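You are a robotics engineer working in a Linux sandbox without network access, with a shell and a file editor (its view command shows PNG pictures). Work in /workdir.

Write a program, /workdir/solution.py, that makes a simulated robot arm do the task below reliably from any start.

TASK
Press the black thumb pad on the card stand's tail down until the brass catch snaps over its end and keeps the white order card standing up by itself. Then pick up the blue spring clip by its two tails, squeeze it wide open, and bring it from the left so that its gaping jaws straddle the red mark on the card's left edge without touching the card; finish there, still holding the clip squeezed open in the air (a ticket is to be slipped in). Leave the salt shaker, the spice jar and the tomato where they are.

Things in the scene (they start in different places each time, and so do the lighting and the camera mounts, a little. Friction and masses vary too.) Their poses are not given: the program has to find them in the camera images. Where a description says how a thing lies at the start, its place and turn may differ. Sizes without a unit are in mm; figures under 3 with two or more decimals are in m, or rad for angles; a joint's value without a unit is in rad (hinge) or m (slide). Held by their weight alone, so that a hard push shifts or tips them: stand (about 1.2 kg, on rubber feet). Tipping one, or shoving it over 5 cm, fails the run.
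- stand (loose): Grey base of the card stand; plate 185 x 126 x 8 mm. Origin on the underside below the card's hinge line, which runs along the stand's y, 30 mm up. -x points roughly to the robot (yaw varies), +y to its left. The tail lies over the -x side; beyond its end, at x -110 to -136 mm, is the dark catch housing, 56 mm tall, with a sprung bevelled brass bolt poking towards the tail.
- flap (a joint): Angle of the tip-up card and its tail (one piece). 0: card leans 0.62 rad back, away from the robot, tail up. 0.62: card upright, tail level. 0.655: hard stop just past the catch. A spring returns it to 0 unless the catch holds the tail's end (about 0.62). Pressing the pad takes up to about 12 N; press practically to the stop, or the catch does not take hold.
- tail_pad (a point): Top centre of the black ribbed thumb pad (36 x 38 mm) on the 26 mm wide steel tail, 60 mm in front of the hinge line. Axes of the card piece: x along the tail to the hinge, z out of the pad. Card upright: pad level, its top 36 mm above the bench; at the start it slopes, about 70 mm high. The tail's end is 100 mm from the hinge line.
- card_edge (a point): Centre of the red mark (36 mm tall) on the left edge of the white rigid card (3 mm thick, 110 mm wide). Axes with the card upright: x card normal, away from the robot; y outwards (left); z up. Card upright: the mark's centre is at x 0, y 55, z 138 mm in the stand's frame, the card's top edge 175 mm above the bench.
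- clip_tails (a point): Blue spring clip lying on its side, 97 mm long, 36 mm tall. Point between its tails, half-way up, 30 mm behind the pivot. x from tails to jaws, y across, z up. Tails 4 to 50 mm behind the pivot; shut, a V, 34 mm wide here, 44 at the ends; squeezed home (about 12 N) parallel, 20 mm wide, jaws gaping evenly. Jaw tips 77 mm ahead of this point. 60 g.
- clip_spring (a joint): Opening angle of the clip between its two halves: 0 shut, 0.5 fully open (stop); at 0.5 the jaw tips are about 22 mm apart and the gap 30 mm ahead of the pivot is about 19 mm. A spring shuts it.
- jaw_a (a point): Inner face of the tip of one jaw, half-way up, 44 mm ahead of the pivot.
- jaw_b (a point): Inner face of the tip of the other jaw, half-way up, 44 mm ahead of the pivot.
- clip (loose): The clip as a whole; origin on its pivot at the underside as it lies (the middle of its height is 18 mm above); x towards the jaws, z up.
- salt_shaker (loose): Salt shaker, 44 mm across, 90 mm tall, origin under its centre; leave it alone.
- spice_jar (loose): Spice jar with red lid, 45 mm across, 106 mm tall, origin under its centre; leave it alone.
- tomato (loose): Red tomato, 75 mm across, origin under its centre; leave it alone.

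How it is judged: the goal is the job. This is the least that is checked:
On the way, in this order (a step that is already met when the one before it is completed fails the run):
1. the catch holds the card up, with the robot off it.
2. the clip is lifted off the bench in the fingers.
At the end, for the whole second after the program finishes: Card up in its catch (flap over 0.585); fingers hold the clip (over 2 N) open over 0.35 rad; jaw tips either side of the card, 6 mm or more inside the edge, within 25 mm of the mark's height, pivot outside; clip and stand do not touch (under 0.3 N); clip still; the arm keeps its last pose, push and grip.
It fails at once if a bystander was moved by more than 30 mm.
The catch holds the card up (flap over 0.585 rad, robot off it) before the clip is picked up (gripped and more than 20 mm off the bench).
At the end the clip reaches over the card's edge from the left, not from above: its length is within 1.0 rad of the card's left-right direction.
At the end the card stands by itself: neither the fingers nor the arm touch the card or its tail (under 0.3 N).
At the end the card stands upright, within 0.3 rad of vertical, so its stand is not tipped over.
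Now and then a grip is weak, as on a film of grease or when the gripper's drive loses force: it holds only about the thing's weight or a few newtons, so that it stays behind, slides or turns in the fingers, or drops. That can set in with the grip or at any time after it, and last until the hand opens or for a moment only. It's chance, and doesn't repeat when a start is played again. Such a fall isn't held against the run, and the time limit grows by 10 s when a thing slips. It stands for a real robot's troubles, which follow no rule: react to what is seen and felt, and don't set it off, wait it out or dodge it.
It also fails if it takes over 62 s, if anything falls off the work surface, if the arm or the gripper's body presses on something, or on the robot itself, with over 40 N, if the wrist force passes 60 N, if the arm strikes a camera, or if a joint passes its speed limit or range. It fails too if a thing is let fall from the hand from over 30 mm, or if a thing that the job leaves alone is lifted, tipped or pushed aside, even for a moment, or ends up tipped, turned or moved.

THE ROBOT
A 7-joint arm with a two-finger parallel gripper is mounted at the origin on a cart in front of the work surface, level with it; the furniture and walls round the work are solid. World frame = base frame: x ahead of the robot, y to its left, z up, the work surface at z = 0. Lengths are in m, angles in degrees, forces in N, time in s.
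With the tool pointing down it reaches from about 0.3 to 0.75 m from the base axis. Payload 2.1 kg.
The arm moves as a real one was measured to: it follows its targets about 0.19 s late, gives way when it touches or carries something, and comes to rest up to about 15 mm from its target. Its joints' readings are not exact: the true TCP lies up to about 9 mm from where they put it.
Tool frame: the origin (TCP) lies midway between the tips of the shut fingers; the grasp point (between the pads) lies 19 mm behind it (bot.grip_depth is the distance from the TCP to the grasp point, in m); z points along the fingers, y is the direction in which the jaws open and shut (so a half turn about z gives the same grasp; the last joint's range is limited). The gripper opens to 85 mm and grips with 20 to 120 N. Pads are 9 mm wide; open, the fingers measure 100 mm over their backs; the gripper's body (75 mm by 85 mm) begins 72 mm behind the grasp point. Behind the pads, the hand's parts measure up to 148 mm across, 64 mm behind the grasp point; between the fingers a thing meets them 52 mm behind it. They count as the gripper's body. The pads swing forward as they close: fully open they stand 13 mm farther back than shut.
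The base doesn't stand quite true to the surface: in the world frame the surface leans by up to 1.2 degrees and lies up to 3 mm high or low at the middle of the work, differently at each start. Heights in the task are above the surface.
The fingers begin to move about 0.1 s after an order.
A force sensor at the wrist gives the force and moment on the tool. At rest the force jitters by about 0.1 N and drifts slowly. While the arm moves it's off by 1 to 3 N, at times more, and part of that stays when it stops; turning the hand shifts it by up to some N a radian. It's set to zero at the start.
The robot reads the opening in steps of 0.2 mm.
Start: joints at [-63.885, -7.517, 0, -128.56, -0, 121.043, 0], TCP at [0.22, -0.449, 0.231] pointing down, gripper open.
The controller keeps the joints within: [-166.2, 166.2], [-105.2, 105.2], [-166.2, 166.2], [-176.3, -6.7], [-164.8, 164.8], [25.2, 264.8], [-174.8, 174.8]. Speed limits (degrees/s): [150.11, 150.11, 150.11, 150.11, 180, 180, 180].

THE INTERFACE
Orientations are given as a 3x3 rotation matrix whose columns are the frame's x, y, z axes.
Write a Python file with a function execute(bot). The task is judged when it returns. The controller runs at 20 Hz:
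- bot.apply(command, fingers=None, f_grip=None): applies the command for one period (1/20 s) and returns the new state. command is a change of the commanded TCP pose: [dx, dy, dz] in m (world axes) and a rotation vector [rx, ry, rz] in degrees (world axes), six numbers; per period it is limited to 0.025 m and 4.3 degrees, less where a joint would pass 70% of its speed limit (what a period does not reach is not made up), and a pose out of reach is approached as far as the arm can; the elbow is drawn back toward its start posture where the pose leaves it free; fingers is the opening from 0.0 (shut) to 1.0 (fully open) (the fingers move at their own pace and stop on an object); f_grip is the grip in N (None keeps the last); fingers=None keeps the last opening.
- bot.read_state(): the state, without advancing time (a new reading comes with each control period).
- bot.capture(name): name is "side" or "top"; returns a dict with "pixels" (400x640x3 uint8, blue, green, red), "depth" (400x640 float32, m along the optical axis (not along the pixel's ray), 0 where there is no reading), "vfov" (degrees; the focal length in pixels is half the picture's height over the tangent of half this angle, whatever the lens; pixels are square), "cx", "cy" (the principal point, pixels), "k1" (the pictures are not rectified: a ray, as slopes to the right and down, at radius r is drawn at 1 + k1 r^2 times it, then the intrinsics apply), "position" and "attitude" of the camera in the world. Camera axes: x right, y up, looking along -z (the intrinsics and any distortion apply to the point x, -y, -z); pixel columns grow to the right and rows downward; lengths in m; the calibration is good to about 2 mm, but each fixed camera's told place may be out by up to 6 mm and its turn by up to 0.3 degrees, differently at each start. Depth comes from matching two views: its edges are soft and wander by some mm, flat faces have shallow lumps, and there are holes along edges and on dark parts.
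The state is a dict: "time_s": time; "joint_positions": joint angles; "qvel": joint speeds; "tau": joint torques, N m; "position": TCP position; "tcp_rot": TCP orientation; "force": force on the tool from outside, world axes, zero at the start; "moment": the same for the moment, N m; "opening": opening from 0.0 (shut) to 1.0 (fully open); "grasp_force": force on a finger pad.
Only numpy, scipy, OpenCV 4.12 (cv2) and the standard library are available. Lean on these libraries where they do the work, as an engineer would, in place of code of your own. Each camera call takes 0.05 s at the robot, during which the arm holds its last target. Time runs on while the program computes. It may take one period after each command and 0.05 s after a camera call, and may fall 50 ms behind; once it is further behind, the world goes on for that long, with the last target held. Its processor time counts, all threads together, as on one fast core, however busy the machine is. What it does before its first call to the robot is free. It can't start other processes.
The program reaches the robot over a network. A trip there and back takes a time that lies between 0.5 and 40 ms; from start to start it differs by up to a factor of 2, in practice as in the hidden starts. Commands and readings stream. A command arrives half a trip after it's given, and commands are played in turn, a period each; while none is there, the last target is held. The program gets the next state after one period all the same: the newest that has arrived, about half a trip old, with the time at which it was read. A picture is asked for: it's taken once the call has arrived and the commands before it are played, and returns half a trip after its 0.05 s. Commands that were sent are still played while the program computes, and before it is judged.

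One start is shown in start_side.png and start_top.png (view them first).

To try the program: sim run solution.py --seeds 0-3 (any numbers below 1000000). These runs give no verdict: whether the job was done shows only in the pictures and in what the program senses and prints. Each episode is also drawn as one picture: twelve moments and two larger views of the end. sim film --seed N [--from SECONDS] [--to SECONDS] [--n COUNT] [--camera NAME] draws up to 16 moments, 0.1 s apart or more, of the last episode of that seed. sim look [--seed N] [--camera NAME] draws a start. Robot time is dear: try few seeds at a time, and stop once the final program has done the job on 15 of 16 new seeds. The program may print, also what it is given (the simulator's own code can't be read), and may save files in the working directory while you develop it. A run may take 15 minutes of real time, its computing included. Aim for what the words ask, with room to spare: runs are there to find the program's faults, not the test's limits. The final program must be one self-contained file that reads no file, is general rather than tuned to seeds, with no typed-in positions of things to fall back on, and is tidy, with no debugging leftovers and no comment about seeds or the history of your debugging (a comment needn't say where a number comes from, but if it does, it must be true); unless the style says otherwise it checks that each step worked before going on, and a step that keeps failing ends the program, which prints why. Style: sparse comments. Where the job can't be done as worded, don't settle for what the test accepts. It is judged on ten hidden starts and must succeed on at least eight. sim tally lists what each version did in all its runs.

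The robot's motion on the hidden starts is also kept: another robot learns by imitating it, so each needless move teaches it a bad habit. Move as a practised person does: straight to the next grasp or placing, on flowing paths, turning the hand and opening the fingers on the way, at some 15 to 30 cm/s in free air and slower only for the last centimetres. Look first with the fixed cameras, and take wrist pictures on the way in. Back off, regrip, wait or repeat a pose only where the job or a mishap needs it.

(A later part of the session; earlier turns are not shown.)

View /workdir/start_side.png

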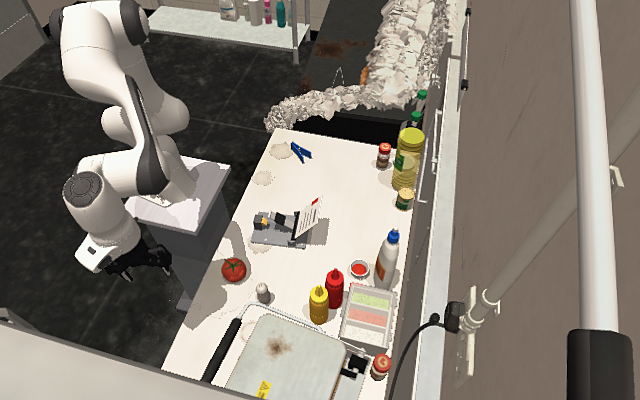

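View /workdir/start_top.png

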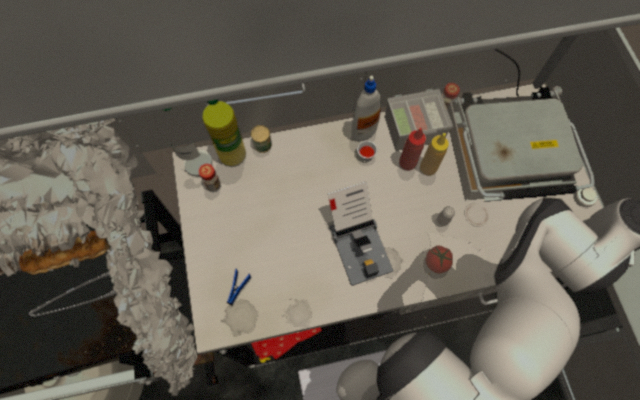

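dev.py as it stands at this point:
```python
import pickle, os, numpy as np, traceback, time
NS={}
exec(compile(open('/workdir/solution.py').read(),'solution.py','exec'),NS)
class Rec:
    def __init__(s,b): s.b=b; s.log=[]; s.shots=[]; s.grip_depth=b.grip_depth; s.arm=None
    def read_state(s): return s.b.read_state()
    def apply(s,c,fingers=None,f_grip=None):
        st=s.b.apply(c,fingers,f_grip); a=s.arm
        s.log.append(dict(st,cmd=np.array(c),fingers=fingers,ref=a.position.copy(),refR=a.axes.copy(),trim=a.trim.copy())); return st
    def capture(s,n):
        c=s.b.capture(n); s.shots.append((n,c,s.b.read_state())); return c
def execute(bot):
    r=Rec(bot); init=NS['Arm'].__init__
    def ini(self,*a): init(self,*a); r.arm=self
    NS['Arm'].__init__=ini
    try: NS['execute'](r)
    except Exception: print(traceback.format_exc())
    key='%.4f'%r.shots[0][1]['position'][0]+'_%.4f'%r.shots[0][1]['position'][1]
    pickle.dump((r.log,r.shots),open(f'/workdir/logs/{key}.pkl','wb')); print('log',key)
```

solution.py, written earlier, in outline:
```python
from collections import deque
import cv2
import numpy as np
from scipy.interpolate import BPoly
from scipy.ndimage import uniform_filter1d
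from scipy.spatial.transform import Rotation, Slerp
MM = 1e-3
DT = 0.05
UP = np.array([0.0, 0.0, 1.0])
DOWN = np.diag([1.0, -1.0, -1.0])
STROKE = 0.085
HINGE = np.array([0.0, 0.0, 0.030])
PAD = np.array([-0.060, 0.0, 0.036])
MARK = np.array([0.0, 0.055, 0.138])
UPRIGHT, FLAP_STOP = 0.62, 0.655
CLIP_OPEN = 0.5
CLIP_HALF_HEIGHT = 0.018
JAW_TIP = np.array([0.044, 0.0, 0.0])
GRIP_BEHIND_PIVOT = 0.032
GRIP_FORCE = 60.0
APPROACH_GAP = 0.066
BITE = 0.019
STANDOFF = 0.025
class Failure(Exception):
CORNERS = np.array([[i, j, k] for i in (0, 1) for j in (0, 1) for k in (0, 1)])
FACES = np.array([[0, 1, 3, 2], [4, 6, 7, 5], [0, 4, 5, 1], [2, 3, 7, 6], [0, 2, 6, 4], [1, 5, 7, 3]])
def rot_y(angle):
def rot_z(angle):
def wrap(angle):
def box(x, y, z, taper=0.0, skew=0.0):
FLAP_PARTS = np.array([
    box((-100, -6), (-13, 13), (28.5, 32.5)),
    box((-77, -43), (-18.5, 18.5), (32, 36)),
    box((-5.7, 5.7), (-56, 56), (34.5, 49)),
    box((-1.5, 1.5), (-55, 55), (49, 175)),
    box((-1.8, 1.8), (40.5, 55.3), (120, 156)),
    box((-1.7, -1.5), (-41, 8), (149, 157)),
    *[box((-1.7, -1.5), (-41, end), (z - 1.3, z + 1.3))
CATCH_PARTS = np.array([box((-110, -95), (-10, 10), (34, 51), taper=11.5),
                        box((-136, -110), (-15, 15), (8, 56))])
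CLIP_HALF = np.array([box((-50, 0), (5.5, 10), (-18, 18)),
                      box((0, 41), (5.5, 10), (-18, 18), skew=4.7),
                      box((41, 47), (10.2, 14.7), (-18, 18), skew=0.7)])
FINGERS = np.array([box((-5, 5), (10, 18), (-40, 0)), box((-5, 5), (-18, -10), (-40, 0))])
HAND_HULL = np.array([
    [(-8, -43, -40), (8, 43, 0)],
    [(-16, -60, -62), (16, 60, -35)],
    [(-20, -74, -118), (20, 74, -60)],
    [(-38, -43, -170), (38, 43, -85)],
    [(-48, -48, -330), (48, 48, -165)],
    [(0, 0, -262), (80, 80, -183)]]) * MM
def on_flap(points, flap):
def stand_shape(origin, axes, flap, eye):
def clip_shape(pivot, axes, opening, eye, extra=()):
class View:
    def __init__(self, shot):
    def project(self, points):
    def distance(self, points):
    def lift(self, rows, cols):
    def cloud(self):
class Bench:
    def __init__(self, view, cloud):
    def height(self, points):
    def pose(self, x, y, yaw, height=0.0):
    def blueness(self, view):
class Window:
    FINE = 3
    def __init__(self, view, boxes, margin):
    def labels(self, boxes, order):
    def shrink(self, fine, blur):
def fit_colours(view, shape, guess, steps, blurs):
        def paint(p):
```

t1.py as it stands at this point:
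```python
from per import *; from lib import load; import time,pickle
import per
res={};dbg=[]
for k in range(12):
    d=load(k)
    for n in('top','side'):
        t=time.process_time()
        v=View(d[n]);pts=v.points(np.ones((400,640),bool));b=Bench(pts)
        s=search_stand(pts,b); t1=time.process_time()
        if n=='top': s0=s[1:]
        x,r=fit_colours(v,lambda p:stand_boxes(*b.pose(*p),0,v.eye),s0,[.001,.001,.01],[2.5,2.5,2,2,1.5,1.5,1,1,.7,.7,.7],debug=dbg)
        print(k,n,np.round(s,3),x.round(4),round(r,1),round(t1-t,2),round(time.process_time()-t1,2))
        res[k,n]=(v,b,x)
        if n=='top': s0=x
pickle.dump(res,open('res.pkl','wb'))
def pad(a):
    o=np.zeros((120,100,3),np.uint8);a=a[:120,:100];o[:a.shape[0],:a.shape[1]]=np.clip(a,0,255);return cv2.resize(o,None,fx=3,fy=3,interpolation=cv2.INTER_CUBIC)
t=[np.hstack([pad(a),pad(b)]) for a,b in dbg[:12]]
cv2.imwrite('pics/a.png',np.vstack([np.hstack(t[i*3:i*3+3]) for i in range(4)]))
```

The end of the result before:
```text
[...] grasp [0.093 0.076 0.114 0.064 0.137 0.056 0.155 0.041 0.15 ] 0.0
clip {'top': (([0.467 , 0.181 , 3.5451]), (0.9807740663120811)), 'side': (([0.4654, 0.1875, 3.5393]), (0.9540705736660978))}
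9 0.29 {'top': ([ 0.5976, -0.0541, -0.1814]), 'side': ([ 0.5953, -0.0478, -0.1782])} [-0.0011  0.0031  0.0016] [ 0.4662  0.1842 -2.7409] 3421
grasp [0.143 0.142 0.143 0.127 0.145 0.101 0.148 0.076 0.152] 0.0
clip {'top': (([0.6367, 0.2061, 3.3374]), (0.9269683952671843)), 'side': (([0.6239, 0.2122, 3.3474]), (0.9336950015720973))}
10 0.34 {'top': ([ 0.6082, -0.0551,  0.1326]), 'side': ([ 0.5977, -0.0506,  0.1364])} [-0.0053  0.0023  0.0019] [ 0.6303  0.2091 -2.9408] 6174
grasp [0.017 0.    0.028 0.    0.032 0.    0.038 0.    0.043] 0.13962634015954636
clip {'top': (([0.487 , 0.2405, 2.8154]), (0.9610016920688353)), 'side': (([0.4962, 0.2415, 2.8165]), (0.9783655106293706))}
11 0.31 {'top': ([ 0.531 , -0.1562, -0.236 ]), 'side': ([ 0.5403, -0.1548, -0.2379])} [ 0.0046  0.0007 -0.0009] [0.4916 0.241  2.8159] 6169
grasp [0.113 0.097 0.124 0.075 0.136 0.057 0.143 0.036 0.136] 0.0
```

```bash
cd /workdir; sim run dev.py --seeds 0; cat > pl.py <<'E'
import pickle,sys,numpy as np,glob,os
from scipy.spatial.transform import Rotation as R
f=[g for g in glob.glob('logs/*') if sys.argv[1] in g][0]
log,shots=pickle.load(open(f,'rb'))
a,b,k=(float(v) for v in sys.argv[2:5])
np.set_printoptions(precision=1,suppress=True,linewidth=200,floatmode='fixed')
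for l in [l for l in log if a<=l['time_s']<=b][::int(k)]:
    print('%.2f'%l['time_s'],l['position']*1e3,'e',(l['ref']-l['position'])*1e3,np.degrees(R.from_matrix(l['refR']@l['tcp_rot'].T).as_rotvec()),'trim',l['trim'][:3]*1e3,'F',l['force'],'M',l['moment']*100,'%.1f %.1f'%(l['opening']*85,l['grasp_force']))
E
python3 pl.py pkl 0 30 2
```

```text
seed 0: ran (14.8 s, 0.22 s of it while the program computed)
  peaks (forces smoothed over 0.04 s; joint_speed as a share of its limit): {'wrist_N': 26.98, 'joint_speed': 0.49}
  printed:
    clip {'top': (array([0.4946518 , 0.3364147 , 3.17555276]), np.float64(0.9689157724359593)), 'side': (array([0.48776227, 0.34710858, 3.17739972]), np.float64(0.9752928231583059))}
    t 0.325 {'top': array([ 0.54014524, -0.04583662, -0.06097738]), 'side': array([ 0.53359529, -0.03866063, -0.05886249])}
    pressed [-0.05001127  0.00249477  0.04508719] [-2.1613747  -0.45647219  9.62643967]
    grasp [0.034 0.04  0.029 0.046 0.027 0.05  0.027 0.036 0.027] 0.0
    held [-3.20000000e-02 -6.40879333e-18 -1.00000000e-02] [[-1.00000000e+00  1.19344901e-16  2.37533399e-19]
     [ 1.30388719e-16  1.00000000e+00  1.08002015e-18]
     [-1.96238295e-19 -1.08002015e-18 -1.00000000e+00]]
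    log 0.0894_0.1279
seed 0 drawn, picture: /workdir/pics/film_13_0.png
1 run
0.38 [ 220.0 -448.7  229.6] e [1.1 1.6 0.0] [-0.0 -0.0  0.0] trim [0.0 0.0 0.0] F [-0.0 -0.0  0.1] M [-1.3 -0.3  0.9] 85.0 0.0
0.47 [ 220.0 -448.7  229.7] e [ 4.4  6.6 -0.0] [-0.0 -0.0  0.0] trim [-0.0 -0.0  0.0] F [-0.0 -0.2 -0.4] M [-0.6 -0.8  0.2] 79.1 0.0
0.57 [ 220.8 -448.1  229.4] e [11.3 17.5  0.2] [-0.1 -0.1  0.3] trim [0.0 0.1 0.0] F [-0.9  0.0 -0.4] M [-2.7  3.9 -1.3] 64.2 0.0
0.68 [ 224.4 -444.5  228.0] e [19.1 31.2  1.5] [-0.4 -0.5  0.8] trim [0.2 0.3 0.0] F [-1.9 -0.5  0.5] M [-8.2  5.7 -1.1] 49.3 0.0
0.78 [ 232.5 -435.1  225.9] e [25.8 44.1  3.4] [-0.9 -1.3  2.3] trim [0.3 0.7 0.1] F [-2.2 -0.9  0.8] M [-10.8   5.7   1.2] 34.4 0.0
0.88 [ 246.2 -418.3  224.5] e [27.8 51.0  4.3] [-1.6 -2.2  4.0] trim [0.5 1.1 0.2] F [-1.0 -1.3 -1.0] M [-9.4  4.3 -0.3] 19.5 0.0
0.97 [ 264.3 -396.3  224.3] e [24.8 51.9  3.7] [-2.0 -2.8  5.4] trim [0.6 1.5 0.4] F [-2.3 -1.2 -0.8] M [-4.0  2.2  1.1] 4.4 0.0
1.07 [ 282.9 -371.5  224.7] e [20.8 49.5  2.1] [-2.1 -3.2  6.9] trim [0.6 2.0 0.5] F [-0.8  1.5  0.3] M [-0.9  3.4  1.0] 0.0 0.0
1.18 [ 300.0 -346.2  225.1] e [18.1 46.1  0.3] [-2.1 -3.6  8.3] trim [0.5 2.4 0.6] F [-0.8 -0.7  0.1] M [3.6 5.4 2.1] 0.0 0.0
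1.27 [ 315.1 -321.5  224.8] e [17.2 43.1 -1.3] [-2.0 -3.8  9.2] trim [0.4 2.8 0.7] F [-2.4  0.3 -0.1] M [ 5.0 12.4  1.4] 0.0 0.0
1.38 [ 328.6 -298.2  223.8] e [17.7 41.2 -2.5] [-2.0 -3.8  9.7] trim [0.3 3.1 0.7] F [-2.4  2.0 -1.4] M [ 7.6 18.6  1.5] 0.0 0.0
1.48 [ 341.4 -275.7  222.1] e [18.9 40.1 -3.6] [-1.9 -3.8  9.9] trim [0.2 3.4 0.7] F [-2.7  0.4  0.2] M [ 6.7 24.2  1.4] 0.0 0.0
1.57 [ 354.2 -253.7  219.7] e [20.2 39.5 -4.6] [-1.8 -3.6  9.9] trim [0.1 3.6 0.7] F [-4.3  0.3 -0.7] M [ 6.6 31.8  0.7] 0.0 0.0
1.68 [ 367.3 -231.6  216.7] e [21.3 39.1 -5.9] [-1.6 -3.5  9.6] trim [0.1 3.9 0.7] F [-4.3 -1.2 -0.7] M [ 4.3 37.7  0.9] 0.0 0.0
1.77 [ 380.6 -209.5  213.2] e [22.4 38.8 -7.6] [-1.5 -3.2  9.2] trim [0.1 4.1 0.7] F [-5.2  0.7 -1.4] M [ 4.9 41.7  2.3] 0.0 0.0
1.88 [ 394.1 -187.2  209.0] e [23.6 38.6 -9.9] [-1.3 -2.9  8.4] trim [0.2 4.2 0.7] F [-4.7 -1.3 -0.6] M [ 2.7 49.3  1.4] 0.0 0.0
1.98 [ 407.2 -164.6  204.5] e [ 25.3  38.4 -13.5] [-1.0 -2.5  7.4] trim [0.2 4.4 0.7] F [-5.6 -2.6 -1.2] M [ 1.9 53.9  4.3] 0.0 0.0
2.08 [ 420.0 -141.8  199.6] e [ 27.5  37.8 -19.3] [-0.6 -1.8  6.1] trim [0.3 4.5 0.6] F [-5.9 -1.8 -1.5] M [-1.5 59.1  2.4] 0.0 0.0
2.17 [ 433.1 -119.0  193.2] e [ 28.6  35.8 -26.1] [-0.1 -1.1  4.2] trim [0.5 4.6 0.5] F [-7.6 -1.9 -1.0] M [-1.4 63.2  3.5] 0.0 0.0
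2.27 [446.1 -97.0 184.0] e [ 27.2  30.6 -31.8] [ 0.5 -0.3  1.6] trim [0.7 4.7 0.3] F [-5.0 -1.1 -0.6] M [ 2.4 64.2  5.9] 0.0 0.0
2.38 [457.7 -77.6 171.4] e [ 24.4  23.3 -35.1] [ 0.9  0.2 -0.3] trim [ 1.0  4.9 -0.1] F [-7.1 -2.5 -1.2] M [-0.5 63.8  4.1] 0.0 0.0
2.48 [466.5 -61.2 155.5] e [ 21.5  14.6 -34.8] [ 0.8  0.4 -0.9] trim [ 1.5  5.0 -0.6] F [-6.9 -1.4 -1.7] M [-0.5 67.3  5.6] 0.0 0.0
2.58 [472.9 -49.2 138.4] e [ 18.5   6.5 -31.2] [ 0.6  0.4 -1.1] trim [ 2.2  5.1 -1.3] F [-6.9 -2.0 -1.5] M [ 0.2 68.3  4.8] 0.0 0.0
2.67 [477.9 -42.4 122.0] e [ 15.0   1.1 -24.2] [ 0.6  0.3 -1.1] trim [ 3.3  5.0 -2.1] F [-6.0 -1.6 -2.5] M [-1.0 67.9  6.8] 0.0 0.0
2.77 [481.8 -39.4 107.5] e [ 11.9  -1.3 -16.7] [ 0.5  0.1 -1.0] trim [ 4.8  4.7 -3.1] F [-5.6 -2.0 -3.5] M [-5.0 68.8  2.4] 0.0 0.0
2.88 [485.2 -37.4  96.0] e [  6.7  -3.1 -11.3] [ 0.3 -0.0 -0.9] trim [ 5.7  4.5 -3.6] F [-6.2 -2.9 -2.1] M [-4.0 69.0  4.5] 0.0 0.0
2.98 [487.9 -36.5  87.1] e [ 4.0 -3.9 -8.4] [ 0.1 -0.1 -0.8] trim [ 5.7  4.5 -3.6] F [-6.0 -2.6 -1.7] M [-4.6 64.0  2.8] 0.0 0.0
3.08 [490.0 -37.0  81.2] e [ 1.8 -3.3 -8.5] [ 0.1  0.1 -0.7] trim [ 5.7  4.5 -3.6] F [-6.6 -1.7  1.4] M [ 1.1 55.6  4.2] -0.0 1.1
3.17 [491.7 -37.6  77.4] e [  0.1  -2.7 -10.8] [ 0.1  0.3 -0.6] trim [ 5.7  4.5 -3.6] F [-7.1 -2.4  1.1] M [ 0.5 56.0  4.1] -0.0 1.2
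3.27 [492.6 -37.8  73.7] e [ -2.4  -2.3 -13.0] [ 0.2  0.4 -0.6] trim [ 5.7  4.5 -3.6] F [-7.0 -2.3  2.3] M [-3.1 61.9  3.9] -0.0 1.4
3.38 [492.9 -37.9  69.3] e [ -5.8  -2.0 -14.7] [ 0.2  0.5 -0.6] trim [ 5.7  4.5 -3.6] F [-8.0 -2.8  2.3] M [-3.5 68.1  4.7] -0.0 1.6
3.48 [492.8 -37.8  64.4] e [ -8.5  -1.8 -15.7] [ 0.2  0.5 -0.6] trim [ 5.7  4.5 -3.6] F [-7.9 -2.1  2.9] M [-3.3 77.1  4.5] -0.0 1.8
3.58 [491.6 -37.8  58.7] e [ -9.9  -1.6 -16.0] [ 0.2  0.5 -0.6] trim [ 5.7  4.5 -3.6] F [-8.6 -2.5  3.7] M [ 1.9 98.3  6.8] -0.0 2.1
3.67 [489.4 -37.6  52.7] e [ -9.9  -1.7 -16.0] [ 0.2  0.4 -0.6] trim [ 5.7  4.5 -3.6] F [-8.4 -2.5  3.1] M [-3.0 70.1  4.4] -0.0 2.2
3.77 [488.4 -37.5  48.7] e [-10.3  -1.6 -16.7] [ 0.3  0.7 -0.6] trim [ 5.7  4.5 -3.6] F [-12.1  -1.7  12.8] M [ 21.0 111.5  10.9] -0.0 7.0
3.88 [488.2 -37.4  48.1] e [-10.5  -1.6 -19.2] [ 0.4  1.2 -0.5] trim [ 5.7  4.5 -3.6] F [-11.5  -1.8  13.1] M [ 7.8 91.2  8.2] -0.0 7.0
3.98 [488.1 -37.4  48.1] e [-10.5  -1.6 -22.0] [ 0.5  1.6 -0.5] trim [ 5.7  4.5 -3.6] F [-12.6  -1.8  15.0] M [ 11.0 100.6   6.0] -0.0 7.9
4.08 [488.1 -37.4  47.9] e [-10.5  -1.6 -24.3] [ 0.6  1.9 -0.5] trim [ 5.7  4.5 -3.6] F [-13.1  -1.7  16.0] M [ 12.3 105.9   6.8] -0.0 8.4
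4.17 [488.0 -37.4  47.2] e [-10.4  -1.6 -26.1] [ 0.6  2.0 -0.5] trim [ 5.7  4.5 -3.6] F [-14.0  -1.7  17.3] M [ 13.3 117.3   9.3] -0.0 9.0
4.28 [487.8 -37.3  46.4] e [-10.3  -1.6 -26.5] [ 0.6  2.1 -0.5] trim [ 5.7  4.5 -3.6] F [-13.2  -1.7  16.3] M [ 11.6 114.5   8.4] -0.0 8.3
4.38 [486.6 -37.2  42.4] e [ -9.3  -1.7 -20.6] [ 0.6  2.0 -0.5] trim [ 5.7  4.5 -3.6] F [-5.0 -2.2  2.7] M [-17.7 -21.7  -1.4] -0.0 2.0
4.47 [486.8 -37.2  37.9] e [-9.8 -1.1 -9.6] [ 0.5  2.1 -0.4] trim [ 5.7  4.5 -3.6] F [-20.9  -0.6  28.3] M [ 35.2 204.0  14.9] -0.0 16.2
4.58 [486.8 -37.1  39.3] e [-10.2   2.4   2.2] [ 0.5  2.2 -0.4] trim [ 5.7  4.5 -3.6] F [-10.5  -2.7   8.6] M [-17.5 101.9  -2.3] -0.0 5.2
4.67 [486.7 -36.9  39.8] e [-9.8 12.7 19.2] [ 0.5  2.1 -0.5] trim [ 5.7  4.5 -3.6] F [-6.4 -5.9  2.0] M [-93.4  28.0 -25.1] 0.0 2.4
4.78 [486.8 -35.6  43.3] e [-8.5 30.7 33.4] [ 0.5  1.8 -0.5] trim [ 5.7  4.5 -3.6] F [-6.8 -5.0 -2.0] M [-25.5  70.0  -2.3] 0.0 0.0
4.88 [486.1 -23.8  49.8] e [-5.3 42.7 40.8] [ 0.1  1.3 -0.4] trim [ 5.4  4.7 -3.3] F [-6.6 -5.2 -2.7] M [-20.7  76.4  -1.6] 0.0 0.0
4.97 [488.1  -1.3  62.0] e [-4.5 45.5 39.1] [-0.3  1.7 -0.3] trim [ 5.1  4.9 -2.7] F [-6.1 -4.3 -2.0] M [-13.5  70.8   0.1] 0.0 0.0
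5.08 [490.2  26.7  76.6] e [-3.5 43.5 32.4] [-0.6  2.6 -0.2] trim [ 4.9  5.1 -2.1] F [-6.4 -3.6 -3.4] M [-8.0 66.3  3.6] 0.0 0.0
5.17 [491.2  55.3  90.6] e [-1.2 41.3 24.3] [-0.7  3.5 -0.0] trim [ 4.7  5.2 -1.6] F [-7.1 -5.0 -2.5] M [-7.3 66.3  4.5] 0.0 0.0
5.28 [491.6  82.4 102.1] e [ 1.8 40.7 16.9] [-0.6  4.2  0.2] trim [ 4.5  5.3 -1.2] F [-6.8 -3.8 -1.3] M [-7.9 61.9  3.5] 13.4 0.0
5.38 [491.9 108.0 111.1] e [ 4.9 41.7 10.5] [-0.5  4.8  0.4] trim [ 4.4  5.3 -0.9] F [-7.0 -2.1 -1.1] M [-6.8 59.2  5.1] 28.3 0.0
5.47 [492.4 132.5 119.1] e [ 8.0 43.9  3.6] [-0.4  5.1  0.5] trim [ 4.5  5.4 -0.8] F [-7.4 -2.9 -0.3] M [-11.0  57.5   3.8] 43.2 0.0
5.58 [493.8 157.3 125.2] e [10.3 45.8 -2.8] [-0.3  5.2  0.5] trim [ 4.6  5.5 -0.8] F [-8.0 -2.9  0.7] M [-11.6  51.5   4.2] 58.1 0.0
5.67 [496.0 182.8 128.5] e [11.7 47.2 -8.3] [-0.3  5.0  0.5] trim [ 4.7  5.7 -0.9] F [-6.2 -2.7  0.8] M [-8.9 48.3  4.4] 65.9 0.0
5.78 [499.1 208.9 129.0] e [ 12.3  47.9 -13.1] [-0.4  4.5  0.3] trim [ 4.9  5.9 -1.1] F [-6.8 -4.3  0.5] M [-10.8  43.2   5.7] 65.9 0.0
5.88 [502.8 235.3 126.8] e [ 12.2  47.9 -18.1] [-0.5  3.6  0.0] trim [ 5.1  6.1 -1.3] F [-6.6 -4.1  1.4] M [-10.6  37.3   6.9] 65.9 0.0
5.97 [507.0 262.1 121.9] e [ 11.4  44.7 -23.7] [-0.7  2.4 -0.3] trim [ 5.3  6.3 -1.5] F [-6.2 -3.9  1.2] M [-10.4  33.6   6.9] 65.9 0.0
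6.08 [510.8 288.9 113.7] e [ 10.0  35.8 -29.3] [-0.9  1.5 -0.6] trim [ 5.5  6.6 -1.9] F [-7.0 -1.5  1.3] M [-6.8 31.1  6.6] 65.9 0.0
6.28 [514.8 329.1  87.9] e [  7.5   6.3 -18.5] [-1.0  0.3 -0.8] trim [ 5.7  6.4 -2.0] F [-8.9 -2.1 -0.1] M [ 0.8 33.0  7.6] 65.9 0.0
6.38 [516.2 335.5  77.2] e [  6.7   4.5 -20.6] [-0.8 -0.2 -0.7] trim [ 6.0  5.7 -1.8] F [-7.4 -3.0  0.1] M [-6.1 28.0  8.6] 65.9 0.0
6.48 [517.6 338.6  66.6] e [  5.5   3.2 -18.9] [-0.5 -0.7 -0.5] trim [ 6.5  5.4 -1.9] F [-8.1 -3.2  0.1] M [-7.6 26.2  6.8] 65.9 0.0
6.58 [518.6 340.6  55.8] e [  4.6   1.8 -15.3] [-0.2 -1.0 -0.4] trim [ 7.2  5.4 -2.5] F [-7.9 -3.5 -0.1] M [-6.9 27.2  5.5] 65.9 0.0
6.68 [519.7 342.1  46.0] e [  3.5   0.7 -12.3] [-0.1 -1.1 -0.3] trim [ 7.8  5.5 -3.1] F [-6.0 -3.1  0.6] M [-9.5 27.1  5.9] 65.9 0.0
6.78 [520.9 343.0  37.4] e [ 2.3 -0.0 -9.9] [ 0.0 -1.1 -0.2] trim [ 8.4  5.5 -3.3] F [-7.6 -3.2 -0.2] M [-7.3 26.8  7.4] 65.9 0.0
6.88 [522.0 343.4  30.1] e [ 1.2 -0.4 -5.8] [ 0.1 -0.9 -0.2] trim [ 8.7  5.4 -3.3] F [-6.9 -2.9  0.9] M [-7.3 27.2  7.3] 65.9 0.0
6.98 [522.8 343.5  24.2] e [ 0.3 -0.5 -0.9] [ 0.1 -0.7 -0.2] trim [ 9.0  5.3 -3.2] F [-7.2 -2.9  0.2] M [-7.6 28.6  6.6] 65.9 0.0
7.08 [523.7 343.4  20.6] e [-0.6 -0.4  2.7] [ 0.2 -0.5 -0.2] trim [ 9.0  5.3 -3.2] F [-7.1 -2.9 -0.1] M [-6.1 28.5  5.4] 65.9 0.0
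7.18 [524.5 343.1  19.3] e [-1.4 -0.1  4.0] [ 0.4 -0.3 -0.2] trim [ 9.0  5.3 -3.2] F [-7.6 -2.6 -0.0] M [-7.3 28.7  5.1] 52.7 0.0
7.28 [525.4 342.8  19.3] e [-2.2  0.2  4.0] [ 0.5 -0.1 -0.3] trim [ 9.0  5.3 -3.2] F [-7.1 -2.9  0.0] M [-10.7  26.3   6.7] 37.6 0.1
7.38 [527.4 343.4  20.5] e [-4.2 -0.4  2.8] [ 0.5  0.2 -0.3] trim [ 9.0  5.3 -3.2] F [-7.4 -3.3  1.8] M [-19.3  34.5   6.6] 23.1 12.0
7.48 [529.0 343.7  21.5] e [-5.9 -0.7  1.8] [ 0.6  0.4 -0.3] trim [ 9.0  5.3 -3.2] F [-7.0 -2.6  0.1] M [-6.1 33.5  5.7] 16.8 57.2
7.58 [529.1 343.3  21.1] e [-5.9 -0.3  2.1] [ 0.8  0.5 -0.4] trim [ 9.0  5.3 -3.2] F [-7.3 -2.8  2.5] M [ 0.4 50.0  6.3] 16.8 57.3
7.68 [529.2 343.5  21.1] e [-6.1 -0.5  2.2] [ 0.9  0.5 -0.3] trim [ 9.0  5.3 -3.2] F [-8.3 -3.4  3.6] M [-23.7  67.3   8.0] 16.8 57.7
7.78 [529.4 343.6  21.1] e [-6.2 -0.6  2.1] [ 0.9  0.6 -0.2] trim [ 9.0  5.3 -3.2] F [-7.9 -3.2  3.3] M [-23.5  68.5   9.0] 16.8 57.7
7.88 [529.6 343.8  21.1] e [-6.4 -0.8  2.1] [ 0.9  0.6 -0.1] trim [ 9.0  5.3 -3.2] F [-8.0 -3.5  4.0] M [-23.0  70.1   7.2] 16.8 57.8
7.98 [529.7 343.9  21.2] e [-6.6 -0.9  2.1] [0.9 0.6 0.0] trim [ 9.0  5.3 -3.2] F [-8.2 -3.5  3.8] M [-22.2  70.5   6.9] 16.8 57.8
8.18 [530.0 344.1  21.2] e [-6.8 -1.3  6.4] [1.0 0.6 0.2] trim [ 7.4  5.1 -2.7] F [-8.0 -3.5  4.1] M [-31.6  69.6   7.7] 16.8 57.9
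8.28 [530.0 344.2  21.4] e [-6.6 -2.5 16.3] [0.9 0.6 0.4] trim [ 6.2  4.9 -2.4] F [-7.3 -3.3  0.9] M [-19.6  45.4   9.0] 16.8 57.7
8.38 [530.4 344.7  22.7] e [-6.3 -8.2 31.5] [0.7 0.6 0.7] trim [ 5.5  4.7 -1.9] F [-7.8 -3.0 -1.0] M [-8.2 31.8  5.1] 16.8 57.3
8.48 [532.7 345.0  28.5] e [ -7.0 -19.8  43.8] [0.3 0.8 3.5] trim [ 5.1  4.6 -1.3] F [-7.7 -2.7 -1.2] M [-4.4 31.8  5.4] 16.8 57.3
8.58 [536.1 341.8  41.2] e [ -8.6 -29.9  44.4] [0.2 0.9 7.7] trim [ 4.6  4.3 -0.4] F [-7.4 -2.1 -2.6] M [-2.5 32.1  6.6] 16.8 57.3
8.68 [540.4 333.9  59.2] e [-11.2 -34.9  36.1] [ 0.2  1.1 10.8] trim [3.9 3.6 0.8] F [-7.3 -3.4 -1.6] M [-0.3 32.3  4.9] 16.8 57.3
8.78 [544.8 320.4  77.0] e [-13.9 -33.9  25.7] [ 0.2  1.2 12.7] trim [2.9 2.5 2.1] F [-5.3 -3.1 -0.3] M [-6.1 30.8  7.3] 16.8 57.3
8.88 [547.9 304.1  91.2] e [-15.4 -29.7  17.5] [ 0.2  1.3 13.8] trim [1.6 1.4 3.0] F [-8.3 -4.7 -0.7] M [-15.8  32.6   7.2] 16.8 57.3
8.98 [549.0 287.9 101.0] e [-15.0 -25.6  12.8] [ 0.3  1.2 14.3] trim [0.1 0.6 3.6] F [-8.6 -6.2  1.0] M [-19.3  34.7   8.5] 16.8 57.3
9.08 [548.8 273.2 107.5] e [-13.3 -23.0  10.8] [ 0.3  1.0 14.5] trim [-1.4 -0.0  4.0] F [-9.8 -7.5  0.5] M [-22.8  36.6   9.9] 16.8 57.3
9.18 [548.1 260.0 112.1] e [-11.0 -21.9  10.1] [ 0.3  0.7 14.3] trim [-2.7 -0.5  4.4] F [-8.4 -7.8 -0.6] M [-26.1  37.2  10.0] 16.8 57.3
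9.28 [547.3 247.5 116.0] e [ -8.8 -22.0   9.7] [ 0.3  0.5 14.0] trim [-3.8 -0.8  4.7] F [-8.2 -8.4 -0.9] M [-28.9  37.2  13.2] 16.8 57.3
9.38 [547.0 234.9 119.7] e [ -7.0 -22.8   9.3] [ 0.3  0.4 13.5] trim [-4.8 -1.0  5.1] F [-8.5 -9.4  0.2] M [-31.5  37.5  11.8] 16.8 57.3
9.48 [547.1 221.8 123.4] e [ -5.5 -24.1   8.6] [ 0.2  0.2 12.9] trim [-5.5 -1.3  5.5] F [-8.7 -9.9  0.5] M [-36.0  35.0  12.0] 16.8 57.3
9.58 [547.5 208.0 127.0] e [ -4.4 -25.9   7.7] [ 0.2  0.1 11.8] trim [-6.0 -1.5  5.7] F [ -6.8 -10.6  -0.6] M [-38.2  36.2  15.0] 16.8 57.3
9.68 [548.0 193.4 130.4] e [ -3.5 -27.1   6.5] [0.2 0.0 9.6] trim [-6.5 -1.7  6.0] F [ -6.2 -11.6   0.1] M [-42.1  31.9  12.6] 16.8 57.3
9.78 [548.6 178.0 133.5] e [ -3.0 -26.1   5.0] [ 0.1 -0.0  6.2] trim [-6.8 -2.0  6.2] F [ -6.7 -11.5  -0.6] M [-44.5  28.5  14.3] 16.8 57.3
9.88 [549.3 162.1 136.0] e [ -3.0 -21.3   3.5] [ 0.1 -0.1  2.6] trim [-7.2 -2.3  6.4] F [ -6.7 -12.9  -0.8] M [-49.2  28.2  16.1] 16.8 57.3
9.98 [549.8 147.2 137.9] e [ -3.1 -14.3   2.1] [ 0.1 -0.1  0.2] trim [-7.7 -2.6  6.5] F [ -7.3 -11.9  -1.3] M [-52.5  26.3  15.5] 16.8 57.3
10.08 [549.7 135.4 139.1] e [-2.8 -9.4  1.3] [ 0.1 -0.1 -1.0] trim [-8.2 -2.7  6.7] F [ -5.4 -12.6  -0.7] M [-53.1  25.5  13.9] 16.8 57.3
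10.18 [549.0 127.1 139.8] e [-2.0 -7.9  0.8] [ 0.1 -0.1 -1.5] trim [-8.7 -2.5  6.8] F [ -5.9 -12.3  -0.8] M [-52.4  25.7  13.4] 16.8 57.3
10.28 [547.9 120.9 140.1] e [-1.1 -6.7  0.5] [ 0.1 -0.1 -1.7] trim [-9.0 -2.1  6.9] F [ -6.1 -13.1  -0.8] M [-49.1  27.2  14.0] 16.8 57.3
10.38 [546.8 115.7 140.4] e [-0.1 -3.4  0.2] [ 0.1 -0.2 -1.7] trim [-9.2 -1.8  6.9] F [ -6.0 -12.9  -0.9] M [-50.3  27.1  14.9] 16.8 57.3
10.48 [545.8 111.8 140.6] e [ 0.9  0.2 -0.0] [ 0.1 -0.2 -1.5] trim [-9.1 -1.7  7.0] F [ -5.4 -13.0  -0.5] M [-51.0  26.3  15.2] 16.8 57.3
10.58 [545.1 110.0 140.8] e [ 1.6  2.1 -0.2] [ 0.1 -0.3 -1.2] trim [-8.8 -1.3  7.0] F [ -5.9 -12.9  -0.5] M [-49.4  26.3  14.0] 16.8 57.3
10.68 [544.6 109.5 141.1] e [ 2.1  2.5 -0.4] [ 0.1 -0.3 -1.1] trim [-8.4 -0.8  6.9] F [ -5.7 -12.6  -0.3] M [-47.9  28.0  13.8] 16.8 57.3
10.78 [544.4 109.6 141.2] e [ 2.3  2.4 -0.6] [-0.0 -0.3 -1.0] trim [-7.9 -0.2  6.8] F [ -6.1 -12.9  -0.6] M [-46.6  27.7  14.0] 16.8 57.3
10.88 [544.4 109.7 141.2] e [ 2.3  2.3 -0.6] [-0.1 -0.3 -0.9] trim [-7.4  0.4  6.6] F [ -6.0 -12.5  -0.4] M [-47.5  27.2  14.9] 16.8 57.3
10.98 [544.4 109.7 141.2] e [ 2.3  2.3 -0.6] [-0.1 -0.3 -0.9] trim [-6.8  0.9  6.5] F [ -5.7 -12.6  -0.6] M [-49.6  25.9  14.2] 16.8 57.3
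11.08 [544.4 109.7 141.2] e [ 2.3  2.3 -0.6] [-0.1 -0.3 -0.8] trim [-6.3  1.5  6.4] F [ -5.8 -12.8  -0.9] M [-49.4  25.7  16.5] 16.8 57.3
11.18 [544.4 109.9 141.2] e [ 2.3  2.1 -0.6] [-0.1 -0.3 -0.8] trim [-5.7  2.0  6.2] F [ -6.0 -12.5  -0.9] M [-48.9  26.7  13.7] 16.8 57.3
11.28 [544.3 110.3 141.2] e [ 2.4  1.7 -0.6] [-0.1 -0.3 -0.8] trim [-5.2  2.5  6.1] F [ -6.0 -12.7  -0.8] M [-47.9  25.0  14.0] 16.8 57.3
11.38 [544.2 110.8 141.2] e [ 2.5  1.2 -0.5] [-0.1 -0.3 -0.7] trim [-4.6  2.9  5.9] F [ -6.2 -12.8  -0.7] M [-49.5  27.2  14.2] 16.8 57.3
11.59 [544.0 111.8 141.1] e [ 2.6 -1.1 -0.5] [-0.1 -0.3 -0.4] trim [-4.0  3.1  5.8] F [ -6.0 -12.4  -0.5] M [-47.1  28.8  15.4] 16.8 57.3
11.69 [544.0 111.7 141.1] e [ 2.3 -6.4 -0.6] [-0.1 -0.3 -0.3] trim [-3.4  3.2  5.7] F [ -6.3 -12.5  -0.4] M [-45.6  26.3  14.9] 16.8 57.3
11.79 [544.3 109.8 141.1] e [  1.5 -11.3  -0.6] [-0.0 -0.3 -0.1] trim [-2.9  3.2  5.6] F [ -6.2 -12.4  -0.8] M [-41.8  26.2  14.2] 16.8 57.3
11.89 [545.1 105.4 141.0] e [  0.3 -13.7  -0.6] [ 0.0 -0.3  0.3] trim [-2.6  2.8  5.5] F [ -5.7 -13.2  -1.2] M [-46.0  26.6  14.6] 16.8 57.3
11.99 [545.7  99.4 140.6] e [ -0.7 -14.5  -0.3] [ 0.1 -0.4  0.9] trim [-2.5  2.2  5.4] F [ -5.9 -12.4  -0.6] M [-46.5  25.7  16.2] 16.8 57.3
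12.09 [545.8  92.7 140.2] e [ -1.2 -14.6   0.1] [ 0.2 -0.4  1.3] trim [-2.5  1.5  5.4] F [ -5.4 -12.1  -0.8] M [-45.9  26.9  15.5] 16.8 57.3
12.19 [545.7  85.5 139.8] e [ -1.4 -13.4   0.3] [ 0.3 -0.4  1.3] trim [-2.6  0.8  5.5] F [ -6.1 -12.8  -0.6] M [-45.0  24.7  13.0] 16.8 57.3
12.29 [545.4  77.8 139.7] e [-1.3 -9.0  0.4] [ 0.4 -0.3  1.2] trim [-2.8  0.1  5.6] F [ -6.1 -12.3  -1.0] M [-48.0  26.2  14.6] 16.8 57.3
12.39 [545.0  71.0 139.8] e [-1.0 -2.9  0.4] [ 0.4 -0.3  1.0] trim [-3.0 -0.5  5.7] F [ -6.5 -12.4  -1.1] M [-50.3  26.1  14.6] 16.8 57.3
12.49 [544.5  66.8 140.0] e [-0.5  1.3  0.2] [ 0.3 -0.2  0.8] trim [-3.2 -0.5  5.8] F [ -6.3 -12.2  -0.6] M [-51.3  25.1  13.3] 16.8 57.3
12.59 [544.1  65.5 140.2] e [-0.0  2.6 -0.1] [ 0.2 -0.1  0.6] trim [-3.3 -0.1  5.8] F [ -6.2 -12.5  -0.7] M [-51.9  27.0  13.9] 16.8 57.3
12.69 [543.7  65.6 140.4] e [ 0.4  2.5 -0.3] [ 0.1 -0.1  0.3] trim [-3.2  0.5  5.7] F [ -6.1 -12.8  -0.7] M [-50.2  27.5  14.5] 16.8 57.3
12.79 [543.4  65.8 140.5] e [ 0.6  2.3 -0.4] [ 0.1 -0.0  0.2] trim [-3.1  1.1  5.7] F [ -6.0 -12.3  -0.6] M [-48.3  26.7  13.8] 16.8 57.3
12.89 [543.4  66.0 140.5] e [ 0.7  2.1 -0.4] [ 0.0 -0.0  0.1] trim [-3.0  1.7  5.6] F [ -6.1 -12.5  -0.6] M [-47.1  27.0  15.9] 16.8 57.3
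12.99 [543.4  66.0 140.4] e [ 0.6  2.1 -0.3] [0.0 0.0 0.0] trim [-2.8  2.2  5.5] F [ -5.9 -12.5  -0.4] M [-46.3  28.5  15.0] 16.8 57.3
13.09 [543.5  66.1 140.4] e [ 0.6  2.0 -0.3] [-0.0  0.0 -0.0] trim [-2.7  2.7  5.4] F [ -5.9 -12.4  -0.7] M [-47.8  26.8  13.9] 16.8 57.3
13.19 [543.5  66.1 140.5] e [ 0.5  2.0 -0.3] [-0.0  0.0 -0.0] trim [-2.5  3.1  5.3] F [ -5.8 -12.5  -0.8] M [-47.7  26.7  13.3] 16.8 57.3
13.29 [543.5  66.1 140.5] e [ 0.5  2.0 -0.3] [-0.0  0.0 -0.0] trim [-2.4  3.6  5.2] F [ -6.0 -12.4  -0.6] M [-48.6  27.3  14.8] 16.8 57.3
13.39 [543.5  66.2 140.5] e [ 0.5  1.9 -0.3] [-0.0  0.0 -0.0] trim [-2.3  4.1  5.2] F [ -5.6 -12.6  -0.6] M [-47.7  28.9  14.2] 16.8 57.3
```

View /workdir/pics/film_13_0.png

```bash
cd /workdir; cat > sh.py <<'E'
import pickle,sys,glob
from solution import *
f=[g for g in glob.glob('logs/*') if sys.argv[1] in g][0]
log,shots=pickle.load(open(f,'rb'))
t=[]
for n,c,s in shots[2:]:
    v=View(c);u,w=v.project(s['position']).astype(int)
    im=cv2.copyMakeBorder(v.image,60,60,60,60,0)[w:w+110,u+5:u+115]
    im=cv2.resize(im,None,fx=4.5,fy=4.5,interpolation=cv2.INTER_CUBIC);cv2.putText(im,'%.2f'%s['time_s'],(5,20),0,.7,(0,0,255),2);t.append(im)
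while len(t)%4:t.append(t[0]*0)
cv2.imwrite('pics/a.png',np.vstack([np.hstack(t[i:i+4]) for i in range(0,len(t),4)]))
E
python3 sh.py pkl
```

View /workdir/pics/a.png

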